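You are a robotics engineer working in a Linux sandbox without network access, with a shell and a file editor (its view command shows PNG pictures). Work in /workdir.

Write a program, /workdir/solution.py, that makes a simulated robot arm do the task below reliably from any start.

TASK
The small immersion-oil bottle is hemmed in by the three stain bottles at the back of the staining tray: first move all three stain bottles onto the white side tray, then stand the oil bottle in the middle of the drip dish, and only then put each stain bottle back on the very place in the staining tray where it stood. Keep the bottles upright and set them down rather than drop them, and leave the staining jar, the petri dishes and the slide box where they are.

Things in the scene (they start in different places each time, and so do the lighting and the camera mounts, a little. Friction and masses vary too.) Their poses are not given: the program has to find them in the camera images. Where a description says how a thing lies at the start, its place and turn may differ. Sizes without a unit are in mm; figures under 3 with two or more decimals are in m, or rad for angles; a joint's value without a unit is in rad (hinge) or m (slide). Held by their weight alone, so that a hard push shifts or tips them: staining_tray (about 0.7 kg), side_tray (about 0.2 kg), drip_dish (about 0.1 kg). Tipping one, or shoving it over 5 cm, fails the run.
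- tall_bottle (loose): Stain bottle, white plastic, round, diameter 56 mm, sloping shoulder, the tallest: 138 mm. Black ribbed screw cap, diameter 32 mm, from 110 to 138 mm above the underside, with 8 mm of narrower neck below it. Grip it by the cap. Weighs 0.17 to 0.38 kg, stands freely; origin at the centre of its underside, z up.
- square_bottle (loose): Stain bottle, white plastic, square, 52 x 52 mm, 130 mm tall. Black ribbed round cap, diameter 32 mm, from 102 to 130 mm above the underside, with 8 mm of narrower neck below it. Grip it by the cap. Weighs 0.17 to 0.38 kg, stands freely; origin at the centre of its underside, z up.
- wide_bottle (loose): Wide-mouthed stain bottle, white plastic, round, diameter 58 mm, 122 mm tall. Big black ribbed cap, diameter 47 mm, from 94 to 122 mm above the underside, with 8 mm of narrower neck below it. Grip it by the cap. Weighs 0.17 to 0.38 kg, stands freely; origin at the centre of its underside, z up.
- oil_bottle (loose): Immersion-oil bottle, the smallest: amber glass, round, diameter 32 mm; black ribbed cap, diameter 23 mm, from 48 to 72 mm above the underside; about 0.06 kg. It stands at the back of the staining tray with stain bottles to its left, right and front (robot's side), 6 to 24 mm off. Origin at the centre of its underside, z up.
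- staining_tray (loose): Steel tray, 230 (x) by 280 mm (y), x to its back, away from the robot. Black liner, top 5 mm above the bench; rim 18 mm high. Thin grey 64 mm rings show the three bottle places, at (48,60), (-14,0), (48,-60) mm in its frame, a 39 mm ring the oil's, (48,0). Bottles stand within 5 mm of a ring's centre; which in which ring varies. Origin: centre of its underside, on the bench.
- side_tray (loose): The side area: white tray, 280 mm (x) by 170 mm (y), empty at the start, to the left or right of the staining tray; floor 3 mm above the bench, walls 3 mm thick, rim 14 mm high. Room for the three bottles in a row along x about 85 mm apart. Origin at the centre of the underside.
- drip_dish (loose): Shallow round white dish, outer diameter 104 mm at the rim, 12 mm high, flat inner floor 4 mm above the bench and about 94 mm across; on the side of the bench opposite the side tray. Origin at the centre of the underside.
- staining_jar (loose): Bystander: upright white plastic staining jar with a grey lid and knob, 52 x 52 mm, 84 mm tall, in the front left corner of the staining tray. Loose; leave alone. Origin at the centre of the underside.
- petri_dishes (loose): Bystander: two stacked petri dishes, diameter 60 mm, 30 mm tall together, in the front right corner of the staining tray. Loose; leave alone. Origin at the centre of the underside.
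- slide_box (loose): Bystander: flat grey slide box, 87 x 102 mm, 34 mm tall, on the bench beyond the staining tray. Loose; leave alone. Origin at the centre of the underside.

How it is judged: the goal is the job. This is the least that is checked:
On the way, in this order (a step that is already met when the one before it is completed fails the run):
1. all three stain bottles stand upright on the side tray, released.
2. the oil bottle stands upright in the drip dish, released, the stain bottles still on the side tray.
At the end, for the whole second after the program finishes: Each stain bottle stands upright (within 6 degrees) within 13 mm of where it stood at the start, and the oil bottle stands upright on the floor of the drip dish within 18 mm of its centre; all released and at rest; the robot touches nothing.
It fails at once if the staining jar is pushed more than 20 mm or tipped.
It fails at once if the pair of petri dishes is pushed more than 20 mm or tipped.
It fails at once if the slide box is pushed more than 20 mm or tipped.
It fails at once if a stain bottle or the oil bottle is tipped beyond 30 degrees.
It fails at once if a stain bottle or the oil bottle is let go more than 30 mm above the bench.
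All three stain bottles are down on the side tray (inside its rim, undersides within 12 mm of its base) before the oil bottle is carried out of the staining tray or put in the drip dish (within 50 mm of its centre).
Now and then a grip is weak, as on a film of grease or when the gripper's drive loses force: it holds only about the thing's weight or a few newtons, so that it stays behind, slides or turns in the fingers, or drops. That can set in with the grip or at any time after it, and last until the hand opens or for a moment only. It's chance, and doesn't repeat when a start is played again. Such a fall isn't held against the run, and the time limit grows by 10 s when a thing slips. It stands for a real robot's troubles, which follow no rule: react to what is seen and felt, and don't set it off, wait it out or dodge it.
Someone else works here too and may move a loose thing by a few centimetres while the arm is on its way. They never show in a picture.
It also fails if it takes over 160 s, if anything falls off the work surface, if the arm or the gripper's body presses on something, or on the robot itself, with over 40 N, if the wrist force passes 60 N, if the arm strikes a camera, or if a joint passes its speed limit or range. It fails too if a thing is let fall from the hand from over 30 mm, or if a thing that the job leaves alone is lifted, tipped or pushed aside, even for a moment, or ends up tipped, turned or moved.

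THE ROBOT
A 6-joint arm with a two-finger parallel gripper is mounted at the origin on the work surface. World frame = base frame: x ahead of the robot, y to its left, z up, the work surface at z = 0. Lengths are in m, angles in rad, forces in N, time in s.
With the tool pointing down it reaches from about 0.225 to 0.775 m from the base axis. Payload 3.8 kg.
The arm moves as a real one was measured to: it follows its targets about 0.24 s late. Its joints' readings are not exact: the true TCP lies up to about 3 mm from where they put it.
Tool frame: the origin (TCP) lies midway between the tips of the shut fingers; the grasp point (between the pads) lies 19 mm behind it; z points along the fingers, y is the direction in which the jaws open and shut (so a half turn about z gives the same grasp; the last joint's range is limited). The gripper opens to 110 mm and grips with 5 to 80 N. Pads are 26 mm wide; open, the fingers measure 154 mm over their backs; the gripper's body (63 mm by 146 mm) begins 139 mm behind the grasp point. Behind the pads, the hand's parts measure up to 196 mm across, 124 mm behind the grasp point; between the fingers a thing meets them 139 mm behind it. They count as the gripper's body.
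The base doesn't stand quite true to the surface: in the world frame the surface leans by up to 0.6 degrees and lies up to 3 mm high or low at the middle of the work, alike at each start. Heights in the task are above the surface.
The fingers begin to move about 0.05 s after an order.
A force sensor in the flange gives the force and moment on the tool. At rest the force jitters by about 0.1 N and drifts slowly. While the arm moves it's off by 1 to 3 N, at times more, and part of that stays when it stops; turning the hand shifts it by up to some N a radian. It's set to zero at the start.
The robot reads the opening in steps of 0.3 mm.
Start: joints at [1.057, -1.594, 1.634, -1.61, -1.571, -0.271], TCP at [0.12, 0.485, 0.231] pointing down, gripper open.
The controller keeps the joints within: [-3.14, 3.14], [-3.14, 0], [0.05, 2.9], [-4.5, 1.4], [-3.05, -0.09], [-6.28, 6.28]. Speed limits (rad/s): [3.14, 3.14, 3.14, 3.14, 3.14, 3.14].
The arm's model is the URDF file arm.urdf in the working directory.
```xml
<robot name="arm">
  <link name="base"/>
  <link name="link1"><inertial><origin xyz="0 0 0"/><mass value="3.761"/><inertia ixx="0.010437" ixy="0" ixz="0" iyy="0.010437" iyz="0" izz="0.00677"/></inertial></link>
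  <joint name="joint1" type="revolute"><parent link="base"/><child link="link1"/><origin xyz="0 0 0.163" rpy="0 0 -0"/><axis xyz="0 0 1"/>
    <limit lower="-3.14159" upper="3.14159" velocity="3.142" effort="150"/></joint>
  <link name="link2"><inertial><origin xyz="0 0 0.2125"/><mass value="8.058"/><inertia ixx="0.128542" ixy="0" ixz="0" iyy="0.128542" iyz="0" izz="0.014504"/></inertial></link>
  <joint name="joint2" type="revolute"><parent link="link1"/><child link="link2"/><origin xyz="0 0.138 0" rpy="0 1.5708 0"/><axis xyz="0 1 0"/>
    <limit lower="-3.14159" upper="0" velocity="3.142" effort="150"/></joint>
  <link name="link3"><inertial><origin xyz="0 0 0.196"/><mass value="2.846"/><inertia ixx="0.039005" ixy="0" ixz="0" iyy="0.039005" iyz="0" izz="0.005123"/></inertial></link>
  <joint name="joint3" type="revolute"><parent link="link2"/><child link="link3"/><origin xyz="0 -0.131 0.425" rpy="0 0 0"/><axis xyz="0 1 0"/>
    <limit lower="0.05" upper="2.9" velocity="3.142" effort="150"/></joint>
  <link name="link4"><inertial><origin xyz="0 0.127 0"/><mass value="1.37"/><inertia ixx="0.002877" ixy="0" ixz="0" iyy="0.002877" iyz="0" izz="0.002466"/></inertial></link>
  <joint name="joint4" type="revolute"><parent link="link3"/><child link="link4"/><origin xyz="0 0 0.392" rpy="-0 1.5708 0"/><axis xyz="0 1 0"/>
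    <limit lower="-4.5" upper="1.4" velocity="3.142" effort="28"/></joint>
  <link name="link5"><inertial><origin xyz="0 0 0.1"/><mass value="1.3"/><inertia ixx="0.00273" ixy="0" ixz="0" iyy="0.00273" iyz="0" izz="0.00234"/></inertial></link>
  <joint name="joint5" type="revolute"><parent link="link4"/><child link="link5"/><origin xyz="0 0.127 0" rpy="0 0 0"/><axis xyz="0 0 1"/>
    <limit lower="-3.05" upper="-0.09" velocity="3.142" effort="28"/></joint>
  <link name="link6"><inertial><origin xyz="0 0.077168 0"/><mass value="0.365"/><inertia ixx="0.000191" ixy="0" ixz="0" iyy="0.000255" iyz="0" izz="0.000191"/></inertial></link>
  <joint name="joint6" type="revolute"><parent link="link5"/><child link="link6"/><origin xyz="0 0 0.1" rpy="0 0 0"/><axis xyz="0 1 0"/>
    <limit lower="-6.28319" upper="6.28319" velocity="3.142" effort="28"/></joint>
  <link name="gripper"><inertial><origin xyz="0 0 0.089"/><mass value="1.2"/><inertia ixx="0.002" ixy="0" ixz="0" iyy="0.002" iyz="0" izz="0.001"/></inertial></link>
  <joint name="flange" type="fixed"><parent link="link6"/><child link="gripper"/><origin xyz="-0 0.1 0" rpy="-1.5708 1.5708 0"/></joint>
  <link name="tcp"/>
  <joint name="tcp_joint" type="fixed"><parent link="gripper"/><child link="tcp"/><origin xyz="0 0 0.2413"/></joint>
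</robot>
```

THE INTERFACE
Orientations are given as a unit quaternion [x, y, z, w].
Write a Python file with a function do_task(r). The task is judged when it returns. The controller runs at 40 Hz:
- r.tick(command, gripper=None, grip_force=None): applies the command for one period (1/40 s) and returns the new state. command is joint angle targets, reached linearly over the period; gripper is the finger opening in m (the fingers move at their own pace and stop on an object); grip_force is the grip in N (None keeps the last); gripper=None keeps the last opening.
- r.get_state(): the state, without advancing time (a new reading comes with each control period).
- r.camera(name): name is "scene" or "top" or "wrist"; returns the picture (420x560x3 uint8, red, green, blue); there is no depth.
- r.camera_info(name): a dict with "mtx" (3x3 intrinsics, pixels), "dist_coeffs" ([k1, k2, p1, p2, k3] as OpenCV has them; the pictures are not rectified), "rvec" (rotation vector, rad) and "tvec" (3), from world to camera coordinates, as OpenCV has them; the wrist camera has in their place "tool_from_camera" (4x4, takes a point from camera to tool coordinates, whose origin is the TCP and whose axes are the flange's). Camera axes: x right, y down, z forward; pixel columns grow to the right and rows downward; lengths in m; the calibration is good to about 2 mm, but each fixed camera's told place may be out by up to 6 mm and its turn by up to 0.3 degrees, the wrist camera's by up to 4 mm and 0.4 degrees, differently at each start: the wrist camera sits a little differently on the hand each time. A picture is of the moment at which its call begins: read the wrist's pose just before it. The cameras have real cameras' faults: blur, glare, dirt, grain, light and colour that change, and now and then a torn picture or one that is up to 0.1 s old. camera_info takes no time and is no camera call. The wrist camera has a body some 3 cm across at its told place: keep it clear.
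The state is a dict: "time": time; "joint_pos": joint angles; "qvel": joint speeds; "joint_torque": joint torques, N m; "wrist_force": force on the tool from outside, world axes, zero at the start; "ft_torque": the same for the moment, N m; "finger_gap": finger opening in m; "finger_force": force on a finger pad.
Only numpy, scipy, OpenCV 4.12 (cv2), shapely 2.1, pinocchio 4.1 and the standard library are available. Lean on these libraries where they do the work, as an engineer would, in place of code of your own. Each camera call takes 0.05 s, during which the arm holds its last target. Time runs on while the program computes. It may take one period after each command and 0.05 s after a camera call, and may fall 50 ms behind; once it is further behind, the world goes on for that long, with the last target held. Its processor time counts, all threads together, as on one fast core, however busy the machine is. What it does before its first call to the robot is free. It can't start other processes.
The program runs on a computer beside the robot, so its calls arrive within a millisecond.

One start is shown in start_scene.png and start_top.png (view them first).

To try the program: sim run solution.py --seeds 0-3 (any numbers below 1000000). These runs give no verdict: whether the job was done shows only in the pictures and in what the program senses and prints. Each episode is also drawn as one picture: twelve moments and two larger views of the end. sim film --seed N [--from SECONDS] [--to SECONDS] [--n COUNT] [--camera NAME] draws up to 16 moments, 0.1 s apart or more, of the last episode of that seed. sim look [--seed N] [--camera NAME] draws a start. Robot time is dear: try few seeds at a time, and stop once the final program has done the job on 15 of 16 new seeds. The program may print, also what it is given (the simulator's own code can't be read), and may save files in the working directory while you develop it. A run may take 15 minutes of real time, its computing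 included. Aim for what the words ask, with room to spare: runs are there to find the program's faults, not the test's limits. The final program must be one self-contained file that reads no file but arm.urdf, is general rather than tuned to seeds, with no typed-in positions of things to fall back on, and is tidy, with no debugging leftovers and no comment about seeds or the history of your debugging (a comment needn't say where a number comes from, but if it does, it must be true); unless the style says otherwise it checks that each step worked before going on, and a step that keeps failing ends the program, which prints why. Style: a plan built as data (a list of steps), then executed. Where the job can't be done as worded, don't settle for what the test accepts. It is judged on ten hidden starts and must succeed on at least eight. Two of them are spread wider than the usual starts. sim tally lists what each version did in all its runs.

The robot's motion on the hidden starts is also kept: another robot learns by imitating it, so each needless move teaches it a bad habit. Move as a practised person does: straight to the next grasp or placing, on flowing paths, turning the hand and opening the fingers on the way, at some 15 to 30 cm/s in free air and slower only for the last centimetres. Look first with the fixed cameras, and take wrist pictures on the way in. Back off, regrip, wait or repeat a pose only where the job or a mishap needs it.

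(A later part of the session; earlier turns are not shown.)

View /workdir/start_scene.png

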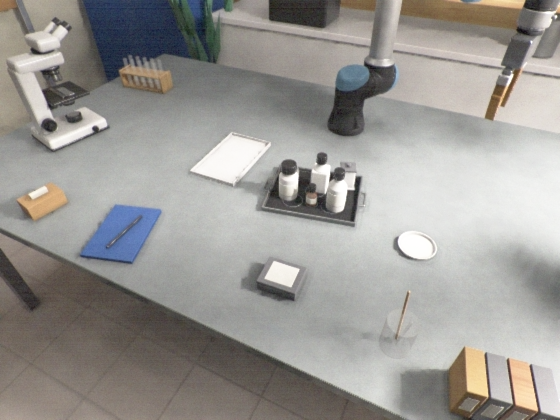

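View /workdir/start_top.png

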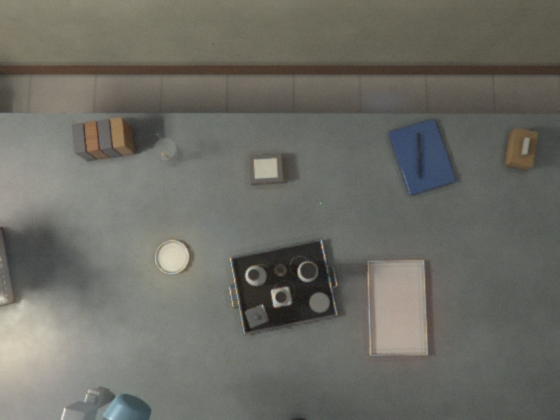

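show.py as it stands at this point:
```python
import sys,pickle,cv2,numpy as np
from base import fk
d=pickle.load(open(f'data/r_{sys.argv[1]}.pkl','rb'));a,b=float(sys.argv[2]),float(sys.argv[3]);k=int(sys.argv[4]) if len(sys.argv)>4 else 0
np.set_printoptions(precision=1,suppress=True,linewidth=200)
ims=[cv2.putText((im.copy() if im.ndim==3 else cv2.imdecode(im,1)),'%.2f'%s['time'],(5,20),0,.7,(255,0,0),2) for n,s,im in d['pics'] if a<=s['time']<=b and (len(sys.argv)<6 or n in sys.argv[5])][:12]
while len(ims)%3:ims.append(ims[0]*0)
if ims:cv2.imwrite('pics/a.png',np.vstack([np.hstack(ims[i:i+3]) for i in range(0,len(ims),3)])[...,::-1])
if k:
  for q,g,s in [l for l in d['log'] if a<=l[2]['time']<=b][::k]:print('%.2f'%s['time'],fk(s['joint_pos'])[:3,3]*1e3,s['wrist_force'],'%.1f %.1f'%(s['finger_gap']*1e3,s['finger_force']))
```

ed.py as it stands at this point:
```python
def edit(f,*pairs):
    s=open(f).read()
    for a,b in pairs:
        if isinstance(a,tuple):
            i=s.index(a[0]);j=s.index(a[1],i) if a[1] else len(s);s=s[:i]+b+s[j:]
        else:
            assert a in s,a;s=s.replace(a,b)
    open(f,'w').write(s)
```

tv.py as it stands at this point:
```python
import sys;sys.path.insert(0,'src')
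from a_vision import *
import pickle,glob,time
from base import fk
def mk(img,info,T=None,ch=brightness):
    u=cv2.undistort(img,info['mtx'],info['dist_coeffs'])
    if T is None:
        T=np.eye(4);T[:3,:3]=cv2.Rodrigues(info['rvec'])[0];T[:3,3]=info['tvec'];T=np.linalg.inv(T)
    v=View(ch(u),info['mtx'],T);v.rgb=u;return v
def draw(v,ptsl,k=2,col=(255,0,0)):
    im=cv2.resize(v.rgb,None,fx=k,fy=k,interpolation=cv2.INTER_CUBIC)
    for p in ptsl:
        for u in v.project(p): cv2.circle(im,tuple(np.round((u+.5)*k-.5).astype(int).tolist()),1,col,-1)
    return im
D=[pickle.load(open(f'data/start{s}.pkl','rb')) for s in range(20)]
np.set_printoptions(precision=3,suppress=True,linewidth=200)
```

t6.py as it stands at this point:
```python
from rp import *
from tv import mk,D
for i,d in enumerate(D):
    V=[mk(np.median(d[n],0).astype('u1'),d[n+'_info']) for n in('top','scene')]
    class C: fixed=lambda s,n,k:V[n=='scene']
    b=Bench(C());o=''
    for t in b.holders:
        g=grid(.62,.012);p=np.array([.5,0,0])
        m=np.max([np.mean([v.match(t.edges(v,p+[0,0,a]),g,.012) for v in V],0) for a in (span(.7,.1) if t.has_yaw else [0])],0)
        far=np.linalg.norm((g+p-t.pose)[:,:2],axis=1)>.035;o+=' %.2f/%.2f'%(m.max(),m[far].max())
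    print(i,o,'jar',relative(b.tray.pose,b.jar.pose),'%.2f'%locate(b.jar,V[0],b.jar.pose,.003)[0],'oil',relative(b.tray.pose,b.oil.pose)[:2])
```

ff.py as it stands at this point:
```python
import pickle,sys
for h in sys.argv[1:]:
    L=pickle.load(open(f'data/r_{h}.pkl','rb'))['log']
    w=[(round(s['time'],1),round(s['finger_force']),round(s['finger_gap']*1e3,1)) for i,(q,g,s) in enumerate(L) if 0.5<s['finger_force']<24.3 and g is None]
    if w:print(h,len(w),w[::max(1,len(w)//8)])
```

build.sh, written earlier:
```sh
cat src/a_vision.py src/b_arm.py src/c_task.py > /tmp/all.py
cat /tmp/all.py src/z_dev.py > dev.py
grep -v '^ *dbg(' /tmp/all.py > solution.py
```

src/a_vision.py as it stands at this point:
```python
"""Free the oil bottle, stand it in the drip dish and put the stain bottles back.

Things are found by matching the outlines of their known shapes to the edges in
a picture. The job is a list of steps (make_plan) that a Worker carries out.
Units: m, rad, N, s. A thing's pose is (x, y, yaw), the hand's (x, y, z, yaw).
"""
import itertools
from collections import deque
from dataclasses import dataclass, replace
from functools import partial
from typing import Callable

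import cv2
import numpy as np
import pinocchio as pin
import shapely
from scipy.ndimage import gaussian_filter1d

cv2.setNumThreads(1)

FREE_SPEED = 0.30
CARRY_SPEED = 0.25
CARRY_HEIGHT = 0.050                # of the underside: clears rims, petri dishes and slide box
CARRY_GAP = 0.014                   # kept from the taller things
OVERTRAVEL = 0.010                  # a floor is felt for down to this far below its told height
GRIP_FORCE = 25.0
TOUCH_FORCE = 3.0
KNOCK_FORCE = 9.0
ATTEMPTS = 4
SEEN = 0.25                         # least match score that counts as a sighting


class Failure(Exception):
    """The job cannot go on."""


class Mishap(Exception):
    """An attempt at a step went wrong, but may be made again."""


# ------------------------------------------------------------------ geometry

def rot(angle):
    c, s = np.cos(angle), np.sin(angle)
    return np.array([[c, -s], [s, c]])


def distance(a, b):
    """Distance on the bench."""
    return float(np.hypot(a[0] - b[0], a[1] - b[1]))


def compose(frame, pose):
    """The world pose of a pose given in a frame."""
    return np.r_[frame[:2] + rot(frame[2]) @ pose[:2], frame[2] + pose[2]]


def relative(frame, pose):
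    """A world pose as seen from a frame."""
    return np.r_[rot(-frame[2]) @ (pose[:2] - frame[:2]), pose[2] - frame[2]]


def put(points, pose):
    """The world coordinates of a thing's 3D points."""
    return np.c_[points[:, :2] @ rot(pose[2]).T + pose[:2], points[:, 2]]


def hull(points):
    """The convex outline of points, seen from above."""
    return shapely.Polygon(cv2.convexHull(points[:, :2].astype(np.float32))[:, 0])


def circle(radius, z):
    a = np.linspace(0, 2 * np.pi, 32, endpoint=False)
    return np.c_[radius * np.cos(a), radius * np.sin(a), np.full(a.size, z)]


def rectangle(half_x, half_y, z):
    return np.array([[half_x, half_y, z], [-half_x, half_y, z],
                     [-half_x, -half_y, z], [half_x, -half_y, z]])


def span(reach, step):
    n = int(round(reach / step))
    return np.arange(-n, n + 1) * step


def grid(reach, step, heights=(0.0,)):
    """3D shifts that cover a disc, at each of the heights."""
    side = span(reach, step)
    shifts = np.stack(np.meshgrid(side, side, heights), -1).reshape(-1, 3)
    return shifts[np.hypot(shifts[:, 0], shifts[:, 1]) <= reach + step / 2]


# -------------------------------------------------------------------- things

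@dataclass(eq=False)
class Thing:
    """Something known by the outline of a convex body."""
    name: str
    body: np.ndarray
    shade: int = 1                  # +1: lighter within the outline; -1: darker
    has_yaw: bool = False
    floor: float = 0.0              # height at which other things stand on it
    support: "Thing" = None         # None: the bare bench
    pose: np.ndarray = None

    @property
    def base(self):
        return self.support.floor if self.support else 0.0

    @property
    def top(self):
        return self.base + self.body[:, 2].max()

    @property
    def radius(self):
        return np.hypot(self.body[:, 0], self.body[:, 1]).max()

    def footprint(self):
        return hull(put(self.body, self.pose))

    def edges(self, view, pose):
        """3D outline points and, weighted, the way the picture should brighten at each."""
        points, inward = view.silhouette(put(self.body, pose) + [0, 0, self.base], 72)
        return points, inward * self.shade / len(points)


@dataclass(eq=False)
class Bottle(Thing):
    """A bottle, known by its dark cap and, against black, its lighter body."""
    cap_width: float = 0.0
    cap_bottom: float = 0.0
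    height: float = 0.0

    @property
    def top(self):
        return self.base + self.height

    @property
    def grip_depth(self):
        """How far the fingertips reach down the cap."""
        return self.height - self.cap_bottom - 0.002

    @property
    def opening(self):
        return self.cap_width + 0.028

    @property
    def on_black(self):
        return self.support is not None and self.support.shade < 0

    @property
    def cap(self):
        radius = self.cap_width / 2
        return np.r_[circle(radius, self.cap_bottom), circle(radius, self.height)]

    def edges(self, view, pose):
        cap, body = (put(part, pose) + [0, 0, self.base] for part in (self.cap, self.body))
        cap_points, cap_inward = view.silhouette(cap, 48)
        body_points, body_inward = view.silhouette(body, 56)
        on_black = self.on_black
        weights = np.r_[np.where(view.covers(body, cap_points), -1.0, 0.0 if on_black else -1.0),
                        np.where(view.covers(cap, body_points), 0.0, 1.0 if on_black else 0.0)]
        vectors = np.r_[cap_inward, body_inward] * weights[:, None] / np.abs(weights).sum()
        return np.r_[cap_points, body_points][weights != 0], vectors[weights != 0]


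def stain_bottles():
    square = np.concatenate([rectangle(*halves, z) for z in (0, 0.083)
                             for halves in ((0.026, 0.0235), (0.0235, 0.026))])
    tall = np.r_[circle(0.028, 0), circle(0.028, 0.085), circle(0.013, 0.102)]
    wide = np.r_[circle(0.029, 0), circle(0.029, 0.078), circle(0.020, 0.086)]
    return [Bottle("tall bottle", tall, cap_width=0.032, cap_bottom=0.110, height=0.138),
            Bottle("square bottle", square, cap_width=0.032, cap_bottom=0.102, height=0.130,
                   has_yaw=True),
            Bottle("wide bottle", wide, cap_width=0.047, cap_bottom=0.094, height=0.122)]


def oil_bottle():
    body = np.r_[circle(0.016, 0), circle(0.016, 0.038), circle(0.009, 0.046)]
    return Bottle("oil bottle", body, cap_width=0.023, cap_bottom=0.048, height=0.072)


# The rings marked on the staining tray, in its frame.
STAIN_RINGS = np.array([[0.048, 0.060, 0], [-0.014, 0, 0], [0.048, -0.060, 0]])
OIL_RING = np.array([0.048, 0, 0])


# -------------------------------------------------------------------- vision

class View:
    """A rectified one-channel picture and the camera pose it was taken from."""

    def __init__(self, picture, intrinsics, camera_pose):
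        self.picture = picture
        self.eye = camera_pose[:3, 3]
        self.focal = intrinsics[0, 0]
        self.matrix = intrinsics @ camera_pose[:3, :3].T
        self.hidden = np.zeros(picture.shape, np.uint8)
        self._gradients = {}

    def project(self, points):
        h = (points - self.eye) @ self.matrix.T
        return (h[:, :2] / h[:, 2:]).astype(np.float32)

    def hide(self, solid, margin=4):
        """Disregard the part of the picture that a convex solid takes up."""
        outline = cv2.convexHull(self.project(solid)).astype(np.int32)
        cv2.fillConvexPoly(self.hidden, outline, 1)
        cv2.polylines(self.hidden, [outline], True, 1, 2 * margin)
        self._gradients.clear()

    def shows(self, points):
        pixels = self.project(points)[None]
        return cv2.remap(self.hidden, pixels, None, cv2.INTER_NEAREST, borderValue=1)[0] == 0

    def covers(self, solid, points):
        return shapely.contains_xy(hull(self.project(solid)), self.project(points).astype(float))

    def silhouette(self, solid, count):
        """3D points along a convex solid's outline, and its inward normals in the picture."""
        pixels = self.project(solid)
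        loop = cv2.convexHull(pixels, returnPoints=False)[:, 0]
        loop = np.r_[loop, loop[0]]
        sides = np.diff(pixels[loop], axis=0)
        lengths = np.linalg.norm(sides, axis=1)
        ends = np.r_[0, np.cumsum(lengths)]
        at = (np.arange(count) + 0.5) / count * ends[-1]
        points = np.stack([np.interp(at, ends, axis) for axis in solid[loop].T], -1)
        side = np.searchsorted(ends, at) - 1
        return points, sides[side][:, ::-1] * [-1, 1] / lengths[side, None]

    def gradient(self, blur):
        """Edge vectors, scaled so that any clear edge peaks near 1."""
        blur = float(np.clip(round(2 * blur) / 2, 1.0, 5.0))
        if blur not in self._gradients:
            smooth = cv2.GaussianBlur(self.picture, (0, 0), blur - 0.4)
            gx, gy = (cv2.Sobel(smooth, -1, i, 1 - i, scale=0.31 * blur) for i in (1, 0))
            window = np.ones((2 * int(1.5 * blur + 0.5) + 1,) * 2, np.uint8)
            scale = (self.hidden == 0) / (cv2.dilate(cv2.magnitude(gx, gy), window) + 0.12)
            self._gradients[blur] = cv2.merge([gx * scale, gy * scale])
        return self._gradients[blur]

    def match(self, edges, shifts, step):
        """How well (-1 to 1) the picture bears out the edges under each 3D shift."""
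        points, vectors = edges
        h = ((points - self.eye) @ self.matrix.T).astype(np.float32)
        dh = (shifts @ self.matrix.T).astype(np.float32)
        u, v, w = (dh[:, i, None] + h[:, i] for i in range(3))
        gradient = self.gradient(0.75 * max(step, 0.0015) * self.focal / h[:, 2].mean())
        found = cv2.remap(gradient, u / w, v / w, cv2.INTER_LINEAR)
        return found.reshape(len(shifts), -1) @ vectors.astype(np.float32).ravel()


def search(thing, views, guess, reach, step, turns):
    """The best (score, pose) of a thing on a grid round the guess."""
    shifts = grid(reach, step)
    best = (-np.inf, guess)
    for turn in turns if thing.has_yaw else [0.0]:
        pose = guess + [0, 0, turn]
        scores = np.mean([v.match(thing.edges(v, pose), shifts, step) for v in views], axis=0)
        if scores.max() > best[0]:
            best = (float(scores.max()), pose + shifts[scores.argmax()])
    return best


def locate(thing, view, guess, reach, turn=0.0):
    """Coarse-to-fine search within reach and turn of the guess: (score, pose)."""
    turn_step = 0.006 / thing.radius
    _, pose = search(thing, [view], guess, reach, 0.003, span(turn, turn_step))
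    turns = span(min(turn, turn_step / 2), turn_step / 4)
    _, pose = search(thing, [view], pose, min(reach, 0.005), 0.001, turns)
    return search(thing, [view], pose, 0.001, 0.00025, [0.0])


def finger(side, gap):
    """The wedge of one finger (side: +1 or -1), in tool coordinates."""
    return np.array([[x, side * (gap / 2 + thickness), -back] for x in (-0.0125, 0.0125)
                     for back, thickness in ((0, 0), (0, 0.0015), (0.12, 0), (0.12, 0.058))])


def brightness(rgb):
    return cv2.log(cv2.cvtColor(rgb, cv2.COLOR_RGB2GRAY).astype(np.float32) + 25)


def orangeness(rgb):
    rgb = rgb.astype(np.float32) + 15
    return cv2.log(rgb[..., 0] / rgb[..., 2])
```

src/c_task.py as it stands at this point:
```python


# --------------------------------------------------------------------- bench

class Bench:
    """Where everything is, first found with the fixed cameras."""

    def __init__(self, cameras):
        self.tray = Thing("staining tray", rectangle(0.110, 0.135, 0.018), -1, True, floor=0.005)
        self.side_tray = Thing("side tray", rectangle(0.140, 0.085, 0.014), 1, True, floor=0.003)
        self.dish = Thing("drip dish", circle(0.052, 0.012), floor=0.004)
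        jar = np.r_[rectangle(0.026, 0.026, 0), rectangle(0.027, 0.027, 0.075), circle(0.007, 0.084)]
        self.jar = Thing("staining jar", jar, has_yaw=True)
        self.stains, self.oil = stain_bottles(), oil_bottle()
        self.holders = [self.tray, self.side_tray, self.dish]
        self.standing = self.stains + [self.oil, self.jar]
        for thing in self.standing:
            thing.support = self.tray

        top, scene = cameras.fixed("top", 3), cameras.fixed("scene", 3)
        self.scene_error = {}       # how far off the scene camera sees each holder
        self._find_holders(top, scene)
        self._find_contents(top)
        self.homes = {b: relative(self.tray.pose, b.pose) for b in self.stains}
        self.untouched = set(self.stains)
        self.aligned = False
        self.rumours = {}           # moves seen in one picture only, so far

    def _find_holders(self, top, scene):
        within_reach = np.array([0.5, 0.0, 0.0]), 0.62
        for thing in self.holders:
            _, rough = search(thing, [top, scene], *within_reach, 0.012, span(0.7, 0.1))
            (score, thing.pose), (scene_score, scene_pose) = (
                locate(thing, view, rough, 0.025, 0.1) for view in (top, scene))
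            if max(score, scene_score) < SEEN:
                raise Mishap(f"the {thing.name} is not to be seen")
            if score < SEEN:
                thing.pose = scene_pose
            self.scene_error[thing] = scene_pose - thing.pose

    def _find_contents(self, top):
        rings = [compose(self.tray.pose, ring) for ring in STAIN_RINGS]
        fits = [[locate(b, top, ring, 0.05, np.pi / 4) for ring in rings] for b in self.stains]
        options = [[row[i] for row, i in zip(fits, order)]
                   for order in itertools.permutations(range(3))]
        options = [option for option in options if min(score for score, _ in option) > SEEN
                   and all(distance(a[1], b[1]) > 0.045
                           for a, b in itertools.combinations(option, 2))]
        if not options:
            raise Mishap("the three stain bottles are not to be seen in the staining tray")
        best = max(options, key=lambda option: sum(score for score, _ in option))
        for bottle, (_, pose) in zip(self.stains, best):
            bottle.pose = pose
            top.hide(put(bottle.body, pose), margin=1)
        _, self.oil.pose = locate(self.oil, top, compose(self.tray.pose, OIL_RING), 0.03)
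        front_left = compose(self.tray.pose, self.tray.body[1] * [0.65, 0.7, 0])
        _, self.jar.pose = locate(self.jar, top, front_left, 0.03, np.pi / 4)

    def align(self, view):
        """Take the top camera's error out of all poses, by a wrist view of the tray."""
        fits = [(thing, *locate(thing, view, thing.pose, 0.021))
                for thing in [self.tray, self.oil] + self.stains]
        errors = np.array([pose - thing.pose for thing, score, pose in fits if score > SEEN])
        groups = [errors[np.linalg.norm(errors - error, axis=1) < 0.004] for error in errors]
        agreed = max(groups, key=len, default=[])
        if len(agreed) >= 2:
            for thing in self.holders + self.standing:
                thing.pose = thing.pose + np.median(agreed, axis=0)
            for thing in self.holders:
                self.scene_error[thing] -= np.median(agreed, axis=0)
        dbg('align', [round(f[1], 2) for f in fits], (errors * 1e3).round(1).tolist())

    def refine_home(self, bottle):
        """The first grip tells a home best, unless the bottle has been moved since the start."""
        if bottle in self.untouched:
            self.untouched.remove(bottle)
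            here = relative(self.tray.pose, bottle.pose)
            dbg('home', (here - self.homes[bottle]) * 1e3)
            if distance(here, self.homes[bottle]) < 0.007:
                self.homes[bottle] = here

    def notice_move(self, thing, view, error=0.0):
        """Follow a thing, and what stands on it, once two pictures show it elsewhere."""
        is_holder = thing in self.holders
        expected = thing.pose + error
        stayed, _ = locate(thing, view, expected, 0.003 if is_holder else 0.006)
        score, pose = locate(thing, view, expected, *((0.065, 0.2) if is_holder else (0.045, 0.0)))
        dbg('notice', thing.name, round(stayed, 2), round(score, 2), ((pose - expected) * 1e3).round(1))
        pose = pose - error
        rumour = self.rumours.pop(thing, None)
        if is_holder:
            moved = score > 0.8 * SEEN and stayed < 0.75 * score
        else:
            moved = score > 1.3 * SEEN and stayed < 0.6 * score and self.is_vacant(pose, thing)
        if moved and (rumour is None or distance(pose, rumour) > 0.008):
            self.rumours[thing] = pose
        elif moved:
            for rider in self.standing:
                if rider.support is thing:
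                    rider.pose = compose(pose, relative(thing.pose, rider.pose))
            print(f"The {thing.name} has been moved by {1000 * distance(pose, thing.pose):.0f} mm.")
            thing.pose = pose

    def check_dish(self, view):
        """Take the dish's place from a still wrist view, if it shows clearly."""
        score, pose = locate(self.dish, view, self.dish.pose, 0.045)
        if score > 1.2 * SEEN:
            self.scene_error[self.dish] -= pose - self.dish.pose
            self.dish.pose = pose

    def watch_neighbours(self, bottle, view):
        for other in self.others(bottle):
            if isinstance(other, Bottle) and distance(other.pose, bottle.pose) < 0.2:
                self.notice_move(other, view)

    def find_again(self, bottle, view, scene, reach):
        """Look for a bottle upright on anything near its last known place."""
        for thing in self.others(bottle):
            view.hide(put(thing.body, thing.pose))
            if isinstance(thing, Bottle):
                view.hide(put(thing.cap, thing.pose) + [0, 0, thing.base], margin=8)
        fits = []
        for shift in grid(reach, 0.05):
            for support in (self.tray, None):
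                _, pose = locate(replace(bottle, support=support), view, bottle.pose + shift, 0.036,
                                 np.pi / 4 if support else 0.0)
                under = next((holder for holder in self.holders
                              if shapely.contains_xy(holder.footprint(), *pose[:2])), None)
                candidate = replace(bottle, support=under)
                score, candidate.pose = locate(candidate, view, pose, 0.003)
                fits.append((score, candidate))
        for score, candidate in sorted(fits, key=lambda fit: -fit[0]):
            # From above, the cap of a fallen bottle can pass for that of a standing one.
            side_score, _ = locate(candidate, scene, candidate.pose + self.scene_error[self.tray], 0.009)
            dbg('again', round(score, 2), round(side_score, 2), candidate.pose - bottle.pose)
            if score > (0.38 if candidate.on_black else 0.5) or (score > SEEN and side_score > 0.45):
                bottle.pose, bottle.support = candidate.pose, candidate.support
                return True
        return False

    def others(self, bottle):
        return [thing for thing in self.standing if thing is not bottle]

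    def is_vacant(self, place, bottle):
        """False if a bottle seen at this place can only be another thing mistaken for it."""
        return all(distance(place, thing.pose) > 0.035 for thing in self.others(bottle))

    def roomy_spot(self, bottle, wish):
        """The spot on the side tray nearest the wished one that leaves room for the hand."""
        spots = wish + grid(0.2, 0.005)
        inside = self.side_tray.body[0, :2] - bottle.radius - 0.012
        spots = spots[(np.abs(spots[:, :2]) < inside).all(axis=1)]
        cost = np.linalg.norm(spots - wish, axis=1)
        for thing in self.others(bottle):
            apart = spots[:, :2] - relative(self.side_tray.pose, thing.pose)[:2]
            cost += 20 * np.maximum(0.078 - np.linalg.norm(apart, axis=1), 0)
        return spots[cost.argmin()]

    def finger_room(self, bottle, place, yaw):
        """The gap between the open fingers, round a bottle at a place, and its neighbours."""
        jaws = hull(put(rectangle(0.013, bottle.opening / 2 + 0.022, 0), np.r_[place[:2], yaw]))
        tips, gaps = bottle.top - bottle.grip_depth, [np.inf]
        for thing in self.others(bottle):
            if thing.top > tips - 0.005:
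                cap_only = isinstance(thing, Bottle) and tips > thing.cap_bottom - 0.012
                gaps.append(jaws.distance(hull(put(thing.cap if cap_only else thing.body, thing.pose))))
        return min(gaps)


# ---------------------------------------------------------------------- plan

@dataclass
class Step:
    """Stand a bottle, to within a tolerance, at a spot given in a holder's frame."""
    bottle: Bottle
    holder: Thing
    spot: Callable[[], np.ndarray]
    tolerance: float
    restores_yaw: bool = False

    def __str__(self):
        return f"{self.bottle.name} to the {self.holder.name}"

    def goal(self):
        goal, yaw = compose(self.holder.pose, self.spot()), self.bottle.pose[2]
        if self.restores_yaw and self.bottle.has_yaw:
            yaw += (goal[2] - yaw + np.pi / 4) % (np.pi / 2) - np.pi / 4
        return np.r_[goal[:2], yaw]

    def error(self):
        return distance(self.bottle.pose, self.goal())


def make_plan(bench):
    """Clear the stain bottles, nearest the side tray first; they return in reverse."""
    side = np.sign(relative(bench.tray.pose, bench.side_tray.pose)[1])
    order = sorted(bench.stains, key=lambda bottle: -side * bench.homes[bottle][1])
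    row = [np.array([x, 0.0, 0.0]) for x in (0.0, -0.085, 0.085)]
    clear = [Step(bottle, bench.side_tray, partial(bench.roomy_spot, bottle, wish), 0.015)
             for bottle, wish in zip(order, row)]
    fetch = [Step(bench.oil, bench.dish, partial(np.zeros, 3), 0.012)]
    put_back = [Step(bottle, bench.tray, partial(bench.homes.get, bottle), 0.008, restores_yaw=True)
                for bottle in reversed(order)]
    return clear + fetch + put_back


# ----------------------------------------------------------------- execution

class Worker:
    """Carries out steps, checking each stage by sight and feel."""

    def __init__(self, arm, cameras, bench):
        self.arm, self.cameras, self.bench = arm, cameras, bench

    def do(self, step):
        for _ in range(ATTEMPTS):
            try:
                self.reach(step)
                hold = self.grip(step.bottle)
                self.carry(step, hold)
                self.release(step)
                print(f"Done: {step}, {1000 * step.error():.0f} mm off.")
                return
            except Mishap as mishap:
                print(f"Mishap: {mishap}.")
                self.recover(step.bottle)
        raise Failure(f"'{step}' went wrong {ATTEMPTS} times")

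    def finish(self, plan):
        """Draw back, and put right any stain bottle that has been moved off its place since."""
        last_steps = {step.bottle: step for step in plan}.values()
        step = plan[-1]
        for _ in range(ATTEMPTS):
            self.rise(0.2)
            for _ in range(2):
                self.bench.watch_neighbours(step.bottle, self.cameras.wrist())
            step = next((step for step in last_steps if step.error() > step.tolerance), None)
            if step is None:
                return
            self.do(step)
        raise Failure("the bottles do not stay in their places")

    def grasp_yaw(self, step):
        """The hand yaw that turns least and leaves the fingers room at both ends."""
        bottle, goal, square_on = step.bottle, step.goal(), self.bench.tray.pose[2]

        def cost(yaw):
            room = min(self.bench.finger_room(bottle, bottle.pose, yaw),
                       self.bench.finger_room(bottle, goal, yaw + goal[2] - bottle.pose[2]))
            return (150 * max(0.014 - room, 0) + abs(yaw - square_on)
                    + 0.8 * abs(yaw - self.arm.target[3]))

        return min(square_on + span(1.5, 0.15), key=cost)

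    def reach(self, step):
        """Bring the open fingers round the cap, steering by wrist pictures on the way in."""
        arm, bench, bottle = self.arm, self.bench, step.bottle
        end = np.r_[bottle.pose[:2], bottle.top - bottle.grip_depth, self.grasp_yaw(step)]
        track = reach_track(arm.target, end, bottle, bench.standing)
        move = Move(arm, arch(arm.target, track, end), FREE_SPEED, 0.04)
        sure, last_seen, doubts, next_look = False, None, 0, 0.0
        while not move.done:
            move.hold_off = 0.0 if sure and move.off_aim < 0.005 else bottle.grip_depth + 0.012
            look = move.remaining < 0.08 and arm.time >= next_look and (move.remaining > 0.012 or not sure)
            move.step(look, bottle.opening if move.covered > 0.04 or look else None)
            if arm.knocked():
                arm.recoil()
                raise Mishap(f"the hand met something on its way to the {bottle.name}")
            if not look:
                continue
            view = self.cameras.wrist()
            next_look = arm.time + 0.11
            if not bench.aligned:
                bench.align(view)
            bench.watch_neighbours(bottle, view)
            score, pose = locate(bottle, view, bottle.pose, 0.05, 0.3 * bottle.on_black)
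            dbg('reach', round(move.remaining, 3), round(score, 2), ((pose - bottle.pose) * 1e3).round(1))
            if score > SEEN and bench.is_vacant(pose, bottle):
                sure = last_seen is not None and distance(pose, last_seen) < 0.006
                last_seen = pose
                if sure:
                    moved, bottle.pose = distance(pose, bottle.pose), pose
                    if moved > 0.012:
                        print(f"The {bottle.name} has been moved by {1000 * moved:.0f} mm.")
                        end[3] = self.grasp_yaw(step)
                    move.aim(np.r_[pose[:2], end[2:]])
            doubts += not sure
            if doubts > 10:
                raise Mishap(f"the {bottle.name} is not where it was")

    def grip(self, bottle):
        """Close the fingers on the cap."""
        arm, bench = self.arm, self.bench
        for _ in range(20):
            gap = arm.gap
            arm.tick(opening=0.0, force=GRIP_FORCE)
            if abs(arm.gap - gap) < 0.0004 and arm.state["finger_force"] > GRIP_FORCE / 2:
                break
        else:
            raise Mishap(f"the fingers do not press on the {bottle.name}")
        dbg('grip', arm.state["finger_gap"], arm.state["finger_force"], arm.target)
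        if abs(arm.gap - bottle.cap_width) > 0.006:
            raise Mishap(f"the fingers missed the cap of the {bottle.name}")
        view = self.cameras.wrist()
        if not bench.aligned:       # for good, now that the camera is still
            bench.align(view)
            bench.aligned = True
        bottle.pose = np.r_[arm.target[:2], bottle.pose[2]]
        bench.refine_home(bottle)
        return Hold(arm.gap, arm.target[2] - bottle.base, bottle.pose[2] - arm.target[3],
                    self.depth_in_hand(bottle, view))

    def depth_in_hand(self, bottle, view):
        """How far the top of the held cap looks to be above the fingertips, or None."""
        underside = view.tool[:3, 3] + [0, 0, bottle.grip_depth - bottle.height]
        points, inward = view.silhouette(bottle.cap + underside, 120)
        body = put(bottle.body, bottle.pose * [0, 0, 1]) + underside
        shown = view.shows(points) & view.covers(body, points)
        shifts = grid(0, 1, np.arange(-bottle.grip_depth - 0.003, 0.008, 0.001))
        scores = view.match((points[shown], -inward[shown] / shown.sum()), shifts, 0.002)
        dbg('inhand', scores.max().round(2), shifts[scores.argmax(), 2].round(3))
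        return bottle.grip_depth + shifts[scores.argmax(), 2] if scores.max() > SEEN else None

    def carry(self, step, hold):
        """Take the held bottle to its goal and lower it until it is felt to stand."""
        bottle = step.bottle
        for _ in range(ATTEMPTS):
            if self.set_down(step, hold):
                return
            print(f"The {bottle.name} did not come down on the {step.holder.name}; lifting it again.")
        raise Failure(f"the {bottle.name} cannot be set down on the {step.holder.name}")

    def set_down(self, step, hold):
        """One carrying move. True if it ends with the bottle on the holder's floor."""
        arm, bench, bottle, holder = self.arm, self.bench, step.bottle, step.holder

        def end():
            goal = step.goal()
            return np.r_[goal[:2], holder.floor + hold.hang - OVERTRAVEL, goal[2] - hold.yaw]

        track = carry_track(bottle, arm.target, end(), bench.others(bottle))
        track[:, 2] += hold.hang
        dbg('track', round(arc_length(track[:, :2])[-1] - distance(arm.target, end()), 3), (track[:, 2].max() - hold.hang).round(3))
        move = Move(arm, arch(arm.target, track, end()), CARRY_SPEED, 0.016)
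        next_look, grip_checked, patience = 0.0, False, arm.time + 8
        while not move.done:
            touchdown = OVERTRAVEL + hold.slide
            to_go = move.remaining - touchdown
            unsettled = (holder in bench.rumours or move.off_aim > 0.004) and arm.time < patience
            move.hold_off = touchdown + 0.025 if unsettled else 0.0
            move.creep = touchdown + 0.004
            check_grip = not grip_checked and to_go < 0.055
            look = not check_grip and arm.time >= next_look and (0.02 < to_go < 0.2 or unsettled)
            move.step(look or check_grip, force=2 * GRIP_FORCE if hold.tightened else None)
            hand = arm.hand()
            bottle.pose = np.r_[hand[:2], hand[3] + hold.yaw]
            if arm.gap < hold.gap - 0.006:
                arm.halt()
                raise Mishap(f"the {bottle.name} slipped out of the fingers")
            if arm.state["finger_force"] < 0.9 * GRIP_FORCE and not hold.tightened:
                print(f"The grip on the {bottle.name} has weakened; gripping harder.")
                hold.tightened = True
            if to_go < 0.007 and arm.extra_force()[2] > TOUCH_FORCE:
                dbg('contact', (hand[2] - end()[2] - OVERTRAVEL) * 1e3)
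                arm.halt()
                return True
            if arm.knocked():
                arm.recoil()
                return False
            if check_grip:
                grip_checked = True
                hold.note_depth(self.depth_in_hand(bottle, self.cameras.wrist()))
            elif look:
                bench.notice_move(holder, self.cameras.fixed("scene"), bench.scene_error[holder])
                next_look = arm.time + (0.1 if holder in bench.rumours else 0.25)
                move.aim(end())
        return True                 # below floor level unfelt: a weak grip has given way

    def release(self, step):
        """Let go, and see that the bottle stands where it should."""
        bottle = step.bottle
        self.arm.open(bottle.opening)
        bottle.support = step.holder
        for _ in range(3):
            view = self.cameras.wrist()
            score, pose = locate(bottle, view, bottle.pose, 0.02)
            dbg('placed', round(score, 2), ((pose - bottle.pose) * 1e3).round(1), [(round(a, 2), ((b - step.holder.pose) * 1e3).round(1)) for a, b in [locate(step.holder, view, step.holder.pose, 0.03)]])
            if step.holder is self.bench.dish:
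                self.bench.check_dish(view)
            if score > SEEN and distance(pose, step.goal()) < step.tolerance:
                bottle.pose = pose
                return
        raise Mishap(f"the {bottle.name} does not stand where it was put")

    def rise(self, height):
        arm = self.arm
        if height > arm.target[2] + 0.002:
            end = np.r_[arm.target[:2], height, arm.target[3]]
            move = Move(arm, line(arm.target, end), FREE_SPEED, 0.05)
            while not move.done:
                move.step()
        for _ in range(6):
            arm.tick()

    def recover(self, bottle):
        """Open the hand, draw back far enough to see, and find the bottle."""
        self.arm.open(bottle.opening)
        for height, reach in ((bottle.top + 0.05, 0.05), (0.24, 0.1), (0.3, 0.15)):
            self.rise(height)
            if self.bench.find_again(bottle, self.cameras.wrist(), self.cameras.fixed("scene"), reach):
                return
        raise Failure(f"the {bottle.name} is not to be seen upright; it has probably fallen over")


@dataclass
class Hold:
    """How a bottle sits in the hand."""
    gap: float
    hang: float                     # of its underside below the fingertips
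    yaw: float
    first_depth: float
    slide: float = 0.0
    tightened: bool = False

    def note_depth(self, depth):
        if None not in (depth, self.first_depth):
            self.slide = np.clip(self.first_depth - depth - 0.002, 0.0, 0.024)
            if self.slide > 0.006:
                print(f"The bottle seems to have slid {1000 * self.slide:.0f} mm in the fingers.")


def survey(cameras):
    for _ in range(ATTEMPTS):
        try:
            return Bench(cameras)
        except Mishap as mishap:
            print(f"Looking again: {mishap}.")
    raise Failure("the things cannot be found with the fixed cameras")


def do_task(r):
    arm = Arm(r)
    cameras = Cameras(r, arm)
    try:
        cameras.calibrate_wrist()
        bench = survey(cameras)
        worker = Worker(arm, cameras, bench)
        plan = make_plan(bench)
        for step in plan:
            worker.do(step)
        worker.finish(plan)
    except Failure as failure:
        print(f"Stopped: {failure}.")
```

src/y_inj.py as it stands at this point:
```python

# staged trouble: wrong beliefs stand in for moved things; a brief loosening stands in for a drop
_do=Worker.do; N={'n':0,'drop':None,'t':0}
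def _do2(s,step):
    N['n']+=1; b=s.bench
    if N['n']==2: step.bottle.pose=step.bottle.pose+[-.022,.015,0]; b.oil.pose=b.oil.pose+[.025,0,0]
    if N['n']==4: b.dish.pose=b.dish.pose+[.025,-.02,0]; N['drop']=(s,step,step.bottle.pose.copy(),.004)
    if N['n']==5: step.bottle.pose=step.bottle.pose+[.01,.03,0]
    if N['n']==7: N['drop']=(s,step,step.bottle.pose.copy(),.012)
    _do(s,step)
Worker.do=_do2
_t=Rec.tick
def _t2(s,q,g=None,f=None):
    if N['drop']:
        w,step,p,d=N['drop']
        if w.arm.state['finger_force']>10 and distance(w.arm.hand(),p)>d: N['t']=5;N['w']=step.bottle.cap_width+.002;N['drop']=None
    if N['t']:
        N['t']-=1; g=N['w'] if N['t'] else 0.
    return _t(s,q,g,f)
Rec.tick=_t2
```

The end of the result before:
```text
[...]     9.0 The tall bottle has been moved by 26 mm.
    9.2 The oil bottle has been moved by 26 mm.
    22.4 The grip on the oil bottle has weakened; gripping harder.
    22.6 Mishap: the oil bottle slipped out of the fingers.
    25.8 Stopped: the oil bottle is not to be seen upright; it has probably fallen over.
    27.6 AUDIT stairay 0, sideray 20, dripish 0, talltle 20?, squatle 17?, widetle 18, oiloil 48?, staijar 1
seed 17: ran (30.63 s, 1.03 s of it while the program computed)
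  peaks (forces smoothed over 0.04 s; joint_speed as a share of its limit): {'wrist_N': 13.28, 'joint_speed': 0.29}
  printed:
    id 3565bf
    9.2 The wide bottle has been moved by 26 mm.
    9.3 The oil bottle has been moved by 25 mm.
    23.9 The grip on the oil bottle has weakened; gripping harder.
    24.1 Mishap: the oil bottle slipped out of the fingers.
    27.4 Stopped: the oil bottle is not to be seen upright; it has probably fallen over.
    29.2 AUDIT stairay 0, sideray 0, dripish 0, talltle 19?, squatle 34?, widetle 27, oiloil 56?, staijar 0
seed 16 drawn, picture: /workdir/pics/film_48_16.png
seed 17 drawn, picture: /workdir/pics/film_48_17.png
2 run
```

```bash
cd /workdir; grep again data/r_d4b287.txt | sort -k3 -r | head -4;  grep again data/r_3565bf.txt | sort -k3 -r | head -4; python3 show.py 3565bf 23.7 24.5 2 none; sim film --seed 17 --from 23.8 --to 24.9 --n 12 --camera wrist
```

```text
24.50 again 0.26 -0.03 [-0.027 -0.11   0.   ]
24.50 again 0.26 -0.03 [-0.026 -0.11   0.   ]
24.50 again 0.26 -0.03 [-0.026 -0.11   0.   ]
25.48 again 0.25 -0.01 [ 0.059 -0.086  0.   ]
27.01 again 0.26 0.4 [0.067 0.097 0.   ]
27.01 again 0.24 0.31 [0.065 0.057 0.   ]
27.01 again 0.24 0.09 [-0.005 -0.106  0.   ]
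26.00 again 0.22 0.32 [0.065 0.057 0.   ]
23.70 [573.3 -17.5  79. ] [ 3.2 -1.   0.1] 19.9 25.0
23.75 [573.7 -18.9  86.2] [ 3.8 -0.7 -0. ] 19.9 25.0
23.80 [573.9 -21.3  91.7] [ 2.  -0.2  0.9] 19.9 25.0
23.85 [574.1 -24.9  95.4] [ 2.7 -0.8  0.9] 19.9 25.0
23.90 [574.4 -30.1  97.7] [3.1 0.2 0.7] 21.8 2.1
23.95 [574.8 -37.4  99.1] [2.2 0.  0.7] 23.8 0.0
24.00 [575.5 -46.5  99.7] [3.3 0.7 0.3] 21.5 0.0
24.05 [576.2 -57.4 100. ] [ 3.4 -0.7  0.8] 9.5 0.0
24.10 [577.  -69.2 100.1] [ 3.  -1.2  1. ] 3.3 0.0
24.15 [577.4 -76.1 100. ] [ 3.8 -6.2  0.3] 4.9 0.0
24.20 [577.2 -74.6  99.9] [ 3.8 -3.5  0.4] 18.9 0.0
24.25 [577.  -70.9  99.9] [ 3.2 -2.2  0.3] 36.8 0.0
24.30 [576.8 -67.3  99.9] [ 3.8 -1.9 -0.1] 46.0 0.0
24.35 [576.7 -64.4 100. ] [ 3.1 -1.2  0.1] 49.2 0.0
24.40 [576.4 -62.2 100.2] [ 3.6 -1.5 -0.9] 50.5 0.0
24.45 [576.3 -60.6 101.6] [ 3.4 -2.5 -1. ] 50.9 0.0
24.50 [576.2 -59.6 104.5] [ 3.4 -1.  -0.7] 50.9 0.0
picture: /workdir/pics/part_1_17.png
```

View /workdir/pics/part_1_17.png

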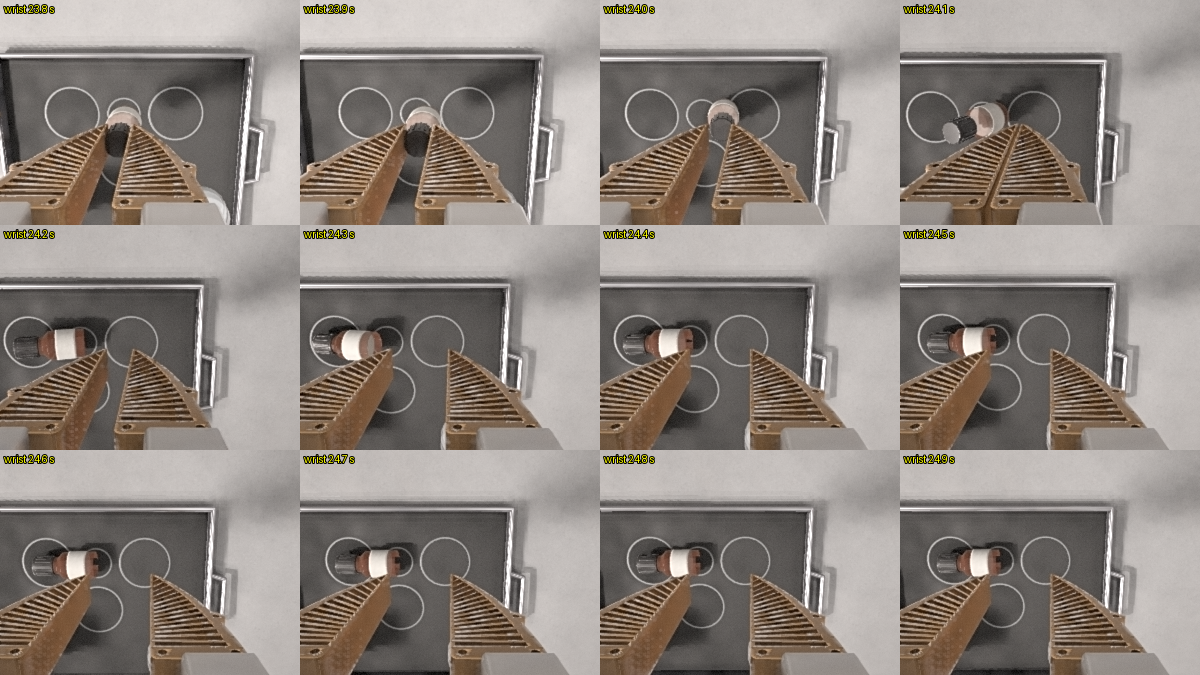

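```bash
cd /workdir; python3 - <<'E'
from ed import edit
edit('src/a_vision.py',
(("def search(","def locate("),'''def scan(thing, views, guess, reach, step, turns):
    """A thing's scores and poses on a grid round the guess, each at its best turn."""
    shifts = grid(reach, step)
    turned = guess + np.outer(turns if thing.has_yaw else [0.0], [0, 0, 1])
    scores = np.mean([[view.match(thing.edges(view, pose), shifts, step) for pose in turned]
                      for view in views], axis=0)
    return scores.max(axis=0), turned[scores.argmax(axis=0)] + shifts


def peaks(scores, poses, count):
    """The best few poses of a scan that lie well apart."""
    for _ in range(count):
        best = poses[scores.argmax()]
        scores = np.where(np.linalg.norm((poses - best)[:, :2], axis=1) < 0.04, -1, scores)
        yield best


def search(thing, view, guess, reach, step, turns):
    scores, poses = scan(thing, [view], guess, reach, step, turns)
    return float(scores.max()), poses[scores.argmax()]


'''),("search(thing, [view],","search(thing, view,"))
edit('src/c_task.py',
(("        within_reach =","            if max(score, scene_score)"),'''        workspace = np.array([0.5, 0.0, 0.0]), 0.65     # centre and radius
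        for i, thing in enumerate(self.holders):
            scores, poses = scan(thing, [top, scene], *workspace, 0.012, span(0.7, 0.1))
            for found in self.holders[:i]:
                scores[shapely.contains_xy(found.footprint().buffer(0.03), poses[:, :2])] = -1
            fits = [[locate(thing, view, rough, 0.025, 0.1) for view in (top, scene)]
                    for rough in peaks(scores, poses, 5)]
            dbg('fits', sorted(round(f[0][0] + f[1][0], 2) for f in fits)[-2:])
            (score, thing.pose), (scene_score, scene_pose) = max(
                fits, key=lambda pair: pair[0][0] + pair[1][0])
'''))
edit('src/y_inj.py',("; N['drop']=(s,step,step.bottle.pose.copy(),.004)",""),("copy(),.012)","copy(),.001)"))
E
sh build.sh; cat > t6.py <<'E'
exec(open('/tmp/all.py').read())
from tv import mk,D
def dbg(*a):print(a[1],end=' ')
for i,d in enumerate(D):
    V=[mk(np.median(d[n],0).astype('u1'),d[n+'_info']) for n in('top','scene')]
    class C: fixed=lambda s,n,k:V[n=='scene']
    b=Bench(C());print()
E
python3 t6.py; cat dev.py src/y_inj.py > staged.py; sim run staged.py --seeds 18-19
```

```text
[0.66, 1.21] [0.55, 0.97] [0.41, 0.94] 
[0.67, 1.21] [0.97, 1.26] [0.6, 1.29] 
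[0.67, 1.17] [0.76, 1.1] [0.44, 1.16] 
[0.65, 1.23] [0.56, 0.94] [0.38, 0.99] 
[0.7, 1.17] [0.45, 0.78] [0.44, 1.07] 
[0.74, 1.07] [0.7, 1.12] [0.42, 1.25] 
[0.79, 1.24] [0.6, 0.85] [0.44, 0.87] 
[0.74, 1.19] [0.4, 0.87] [0.44, 1.1] 
[0.86, 1.26] [0.51, 0.78] [0.43, 1.15] 
[0.65, 1.32] [0.64, 1.11] [0.45, 1.21] 
[0.71, 1.22] [0.69, 1.08] [0.4, 1.08] 
[0.68, 1.18] [0.37, 0.87] [0.36, 1.15] 
[0.64, 1.13] [0.67, 1.12] [0.37, 1.16] 
[0.71, 1.21] [0.38, 0.92] [0.39, 1.2] 
[0.65, 1.17] [0.53, 0.97] [0.47, 1.22] 
[0.67, 1.18] [0.75, 1.16] [0.42, 1.21] 
[0.65, 1.04] [0.55, 0.98] [0.68, 1.14] 
[0.76, 1.24] [0.39, 0.82] [0.39, 1.07] 
[0.61, 1.1] [0.71, 1.19] [0.54, 1.27] 
[0.6, 1.15] [0.53, 0.95] [0.45, 1.26] 
seed 18: ran (52.91 s, 0.73 s of it while the program computed)
  peaks (forces smoothed over 0.04 s; joint_speed as a share of its limit): {'wrist_N': 12.22, 'joint_speed': 0.28}; upsets: ['side_tray was moved 35 mm at 5.9 s']
  printed:
    id 6913ce
    6.2 The side tray has been moved by 35 mm.
    9.8 The wide bottle has been moved by 25 mm.
    9.9 The oil bottle has been moved by 26 mm.
    23.5 The grip on the oil bottle has weakened; gripping harder.
    23.7 Mishap: the oil bottle slipped out of the fingers.
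    27.6 The drip dish has been moved by 32 mm.
    33.0 The tall bottle has been moved by 30 mm.
    46.2 The grip on the square bottle has weakened; gripping harder.
    51.4 AUDIT stairay 0, sideray 35, dripish 0, talltle 1, squatle 1, widetle 2, oiloil 4, staijar 0
seed 19: ran (47.78 s, 0.68 s of it while the program computed)
  peaks (forces smoothed over 0.04 s; joint_speed as a share of its limit): {'wrist_N': 17.31, 'joint_speed': 0.28}
  printed:
    id d64b19
    8.2 The square bottle has been moved by 27 mm.
    8.3 The oil bottle has been moved by 26 mm.
    22.9 The drip dish has been moved by 32 mm.
    28.1 The wide bottle has been moved by 34 mm.
    41.0 The grip on the tall bottle has weakened; gripping harder.
    46.3 AUDIT stairay 0, sideray 0, dripish 0, talltle 2, squatle 2, widetle 2, oiloil 4, staijar 0
seed 18 drawn, picture: /workdir/pics/film_50_18.png
seed 19 drawn, picture: /workdir/pics/film_50_19.png
2 run
```

```bash
cd /workdir; python3 show.py 6913ce 23.2 23.8 1 none; python3 ff.py 6913ce d64b19 d4b287 3565bf 536144 f81808 3c0776; awk '$1>45' data/r_6913ce.txt | grep -v notice; cat solution.py > rep.py; cat >> rep.py <<'E'
def do_task(r):
    arm=Arm(r);c=Cameras(r,arm);c.calibrate_wrist();b=survey(c);w=Worker(arm,c,b);plan=make_plan(b)
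    for s in plan[:3]: w.do(s)
    w.reach(plan[3]);p=arm.target.copy()
    def go(e,v):
        m=Move(arm,line(arm.target,e),.2,v)
        while not m.done:m.step()
        for _ in range(5):arm.tick()
    for F in (25,12,45):
        o=[]
        for k in range(8):
            q=p+[0,0,0,k*.065]
            if k or F!=25: go(q,.05)
            for _ in range(9):arm.tick(opening=0.,force=F)
            g0=arm.gap;go(q+[0,0,.006,0],.05)
            o.append('%.1f>%.1f/%.0f'%(g0*1e3,arm.gap*1e3,arm.state['finger_force']))
            go(q+[0,0,.0003,0],.02);arm.open(.04)
        print(F,*o)
E
sim run rep.py --seeds 18
```

```text
23.22 [508.1 -91.   56.1] [ 4.   0.9 -0.8] 41.7 0.0
23.24 [508.1 -90.9  55.7] [ 3.6  1.2 -0.8] 33.9 0.0
23.27 [508.1 -90.9  55.4] [ 4.2  1.5 -0.5] 25.1 0.0
23.29 [508.1 -91.   55.3] [4.  0.8 2.8] 19.9 25.0
23.32 [508.2 -91.   55.3] [3.9 1.4 3.3] 19.9 25.0
23.39 [508.3 -91.   55.3] [3.6 1.5 3.2] 19.9 25.0
23.42 [508.3 -91.   55.3] [3.1 1.3 3.4] 19.9 25.0
23.44 [508.2 -91.   55.3] [3.8 1.  1.3] 19.9 25.0
23.47 [508.1 -91.   55.5] [ 3.7  0.9 -1.3] 18.9 18.7
23.49 [508.  -90.9  55.9] [ 3.4  1.7 -0.9] 20.5 7.8
23.52 [507.9 -90.9  56.7] [ 2.7  1.4 -1.2] 20.9 5.5
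23.54 [507.9 -90.9  57.9] [ 4.1  1.7 -2.1] 20.9 4.8
23.57 [507.9 -90.9  59.6] [ 4.7  1.2 -1.6] 20.9 4.6
23.59 [507.9 -90.9  61.8] [ 4.   0.4 -1.1] 20.9 4.5
23.62 [507.9 -90.9  64.5] [ 3.4  1.  -1.2] 20.5 4.4
23.64 [508.  -90.9  67.6] [ 3.7  0.7 -1.9] 20.2 4.4
23.67 [508.  -90.8  71.2] [ 4.1  1.3 -0.9] 19.2 4.3
23.69 [508.1 -90.7  75.1] [4.3 0.3 0.3] 13.7 0.0
23.72 [508.3 -90.5  79. ] [4.2 0.3 1.1] 8.2 0.0
23.74 [508.4 -90.   82.8] [ 4.  -0.1  1.5] 4.9 0.0
23.77 [508.7 -89.6  85.6] [4.5 1.1 6.1] 2.9 0.0
23.79 [509.1 -89.6  86.9] [4.9 0.7 3.5] 5.9 0.0
6913ce 10 [(23.5, 19, 18.9), (23.5, 8, 20.5), (23.5, 5, 20.9), (23.5, 5, 20.9), (23.6, 5, 20.9), (23.6, 4, 20.9), (23.6, 4, 20.5), (23.6, 4, 20.2), (23.7, 4, 19.2), (46.3, 3, 31.0)]
d64b19 1 [(41.1, 3, 31.0)]
45.27 reach 0.074 0.46 [-1.5  1.2  0. ]
45.42 reach 0.057 0.6 [-1.   1.2  0. ]
45.57 reach 0.031 0.65 [-0.5 -0.2  0. ]
45.72 reach 0.011 0.67 [ 0.2 -0.5  0. ]
46.12 grip 0.028036000000000002 25.00367367232684 [ 0.462 -0.46   0.107 -0.183]
46.12 inhand 0.66 0.001
46.12 track 0.0 0.05
46.19 PRINT The grip on the square bottle has weakened; gripping harder.
47.82 inhand 0.73 0.0
48.54 contact 2.7039943864031
48.74 placed 0.47 [-0.8 -0.8  0. ] [(0.24, array([ 0. , -1.3,  0. ]))]
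48.74 PRINT Done: square bottle to the staining tray, 1 mm off.
51.24 PRINT AUDIT stairay 0, sideray 35, dripish 0, talltle 1, squatle 1, widetle 2, oiloil 4, staijar 0
seed 18: ran (53.46 s, 0.51 s of it while the program computed)
  peaks (forces smoothed over 0.04 s; joint_speed as a share of its limit): {'wrist_N': 11.2, 'joint_speed': 0.4}; upsets: ['side_tray was moved 35 mm at 5.8 s']
  printed:
    The side tray has been moved by 35 mm.
    Done: square bottle to the side tray, 3 mm off.
    Done: wide bottle to the side tray, 3 mm off.
    Done: tall bottle to the side tray, 2 mm off.
    25 19.9>19.9/25 19.9>19.9/25 19.9>19.9/25 19.9>19.9/25 19.9>21.5/3 18.6>19.6/16 18.6>18.6/25 18.6>18.6/25
    12 19.9>19.9/12 19.9>19.9/12 19.9>19.9/12 19.9>19.9/12 19.9>21.2/4 19.9>19.9/12 19.9>19.9/12 19.9>19.9/12
    45 16.6>16.6/45 16.6>16.6/45 16.6>16.6/45 16.6>16.6/45 16.6>16.6/45 16.6>16.6/45 16.6>16.6/45 16.6>16.6/45
seed 18 drawn, picture: /workdir/pics/film_51_18.png
1 run
```

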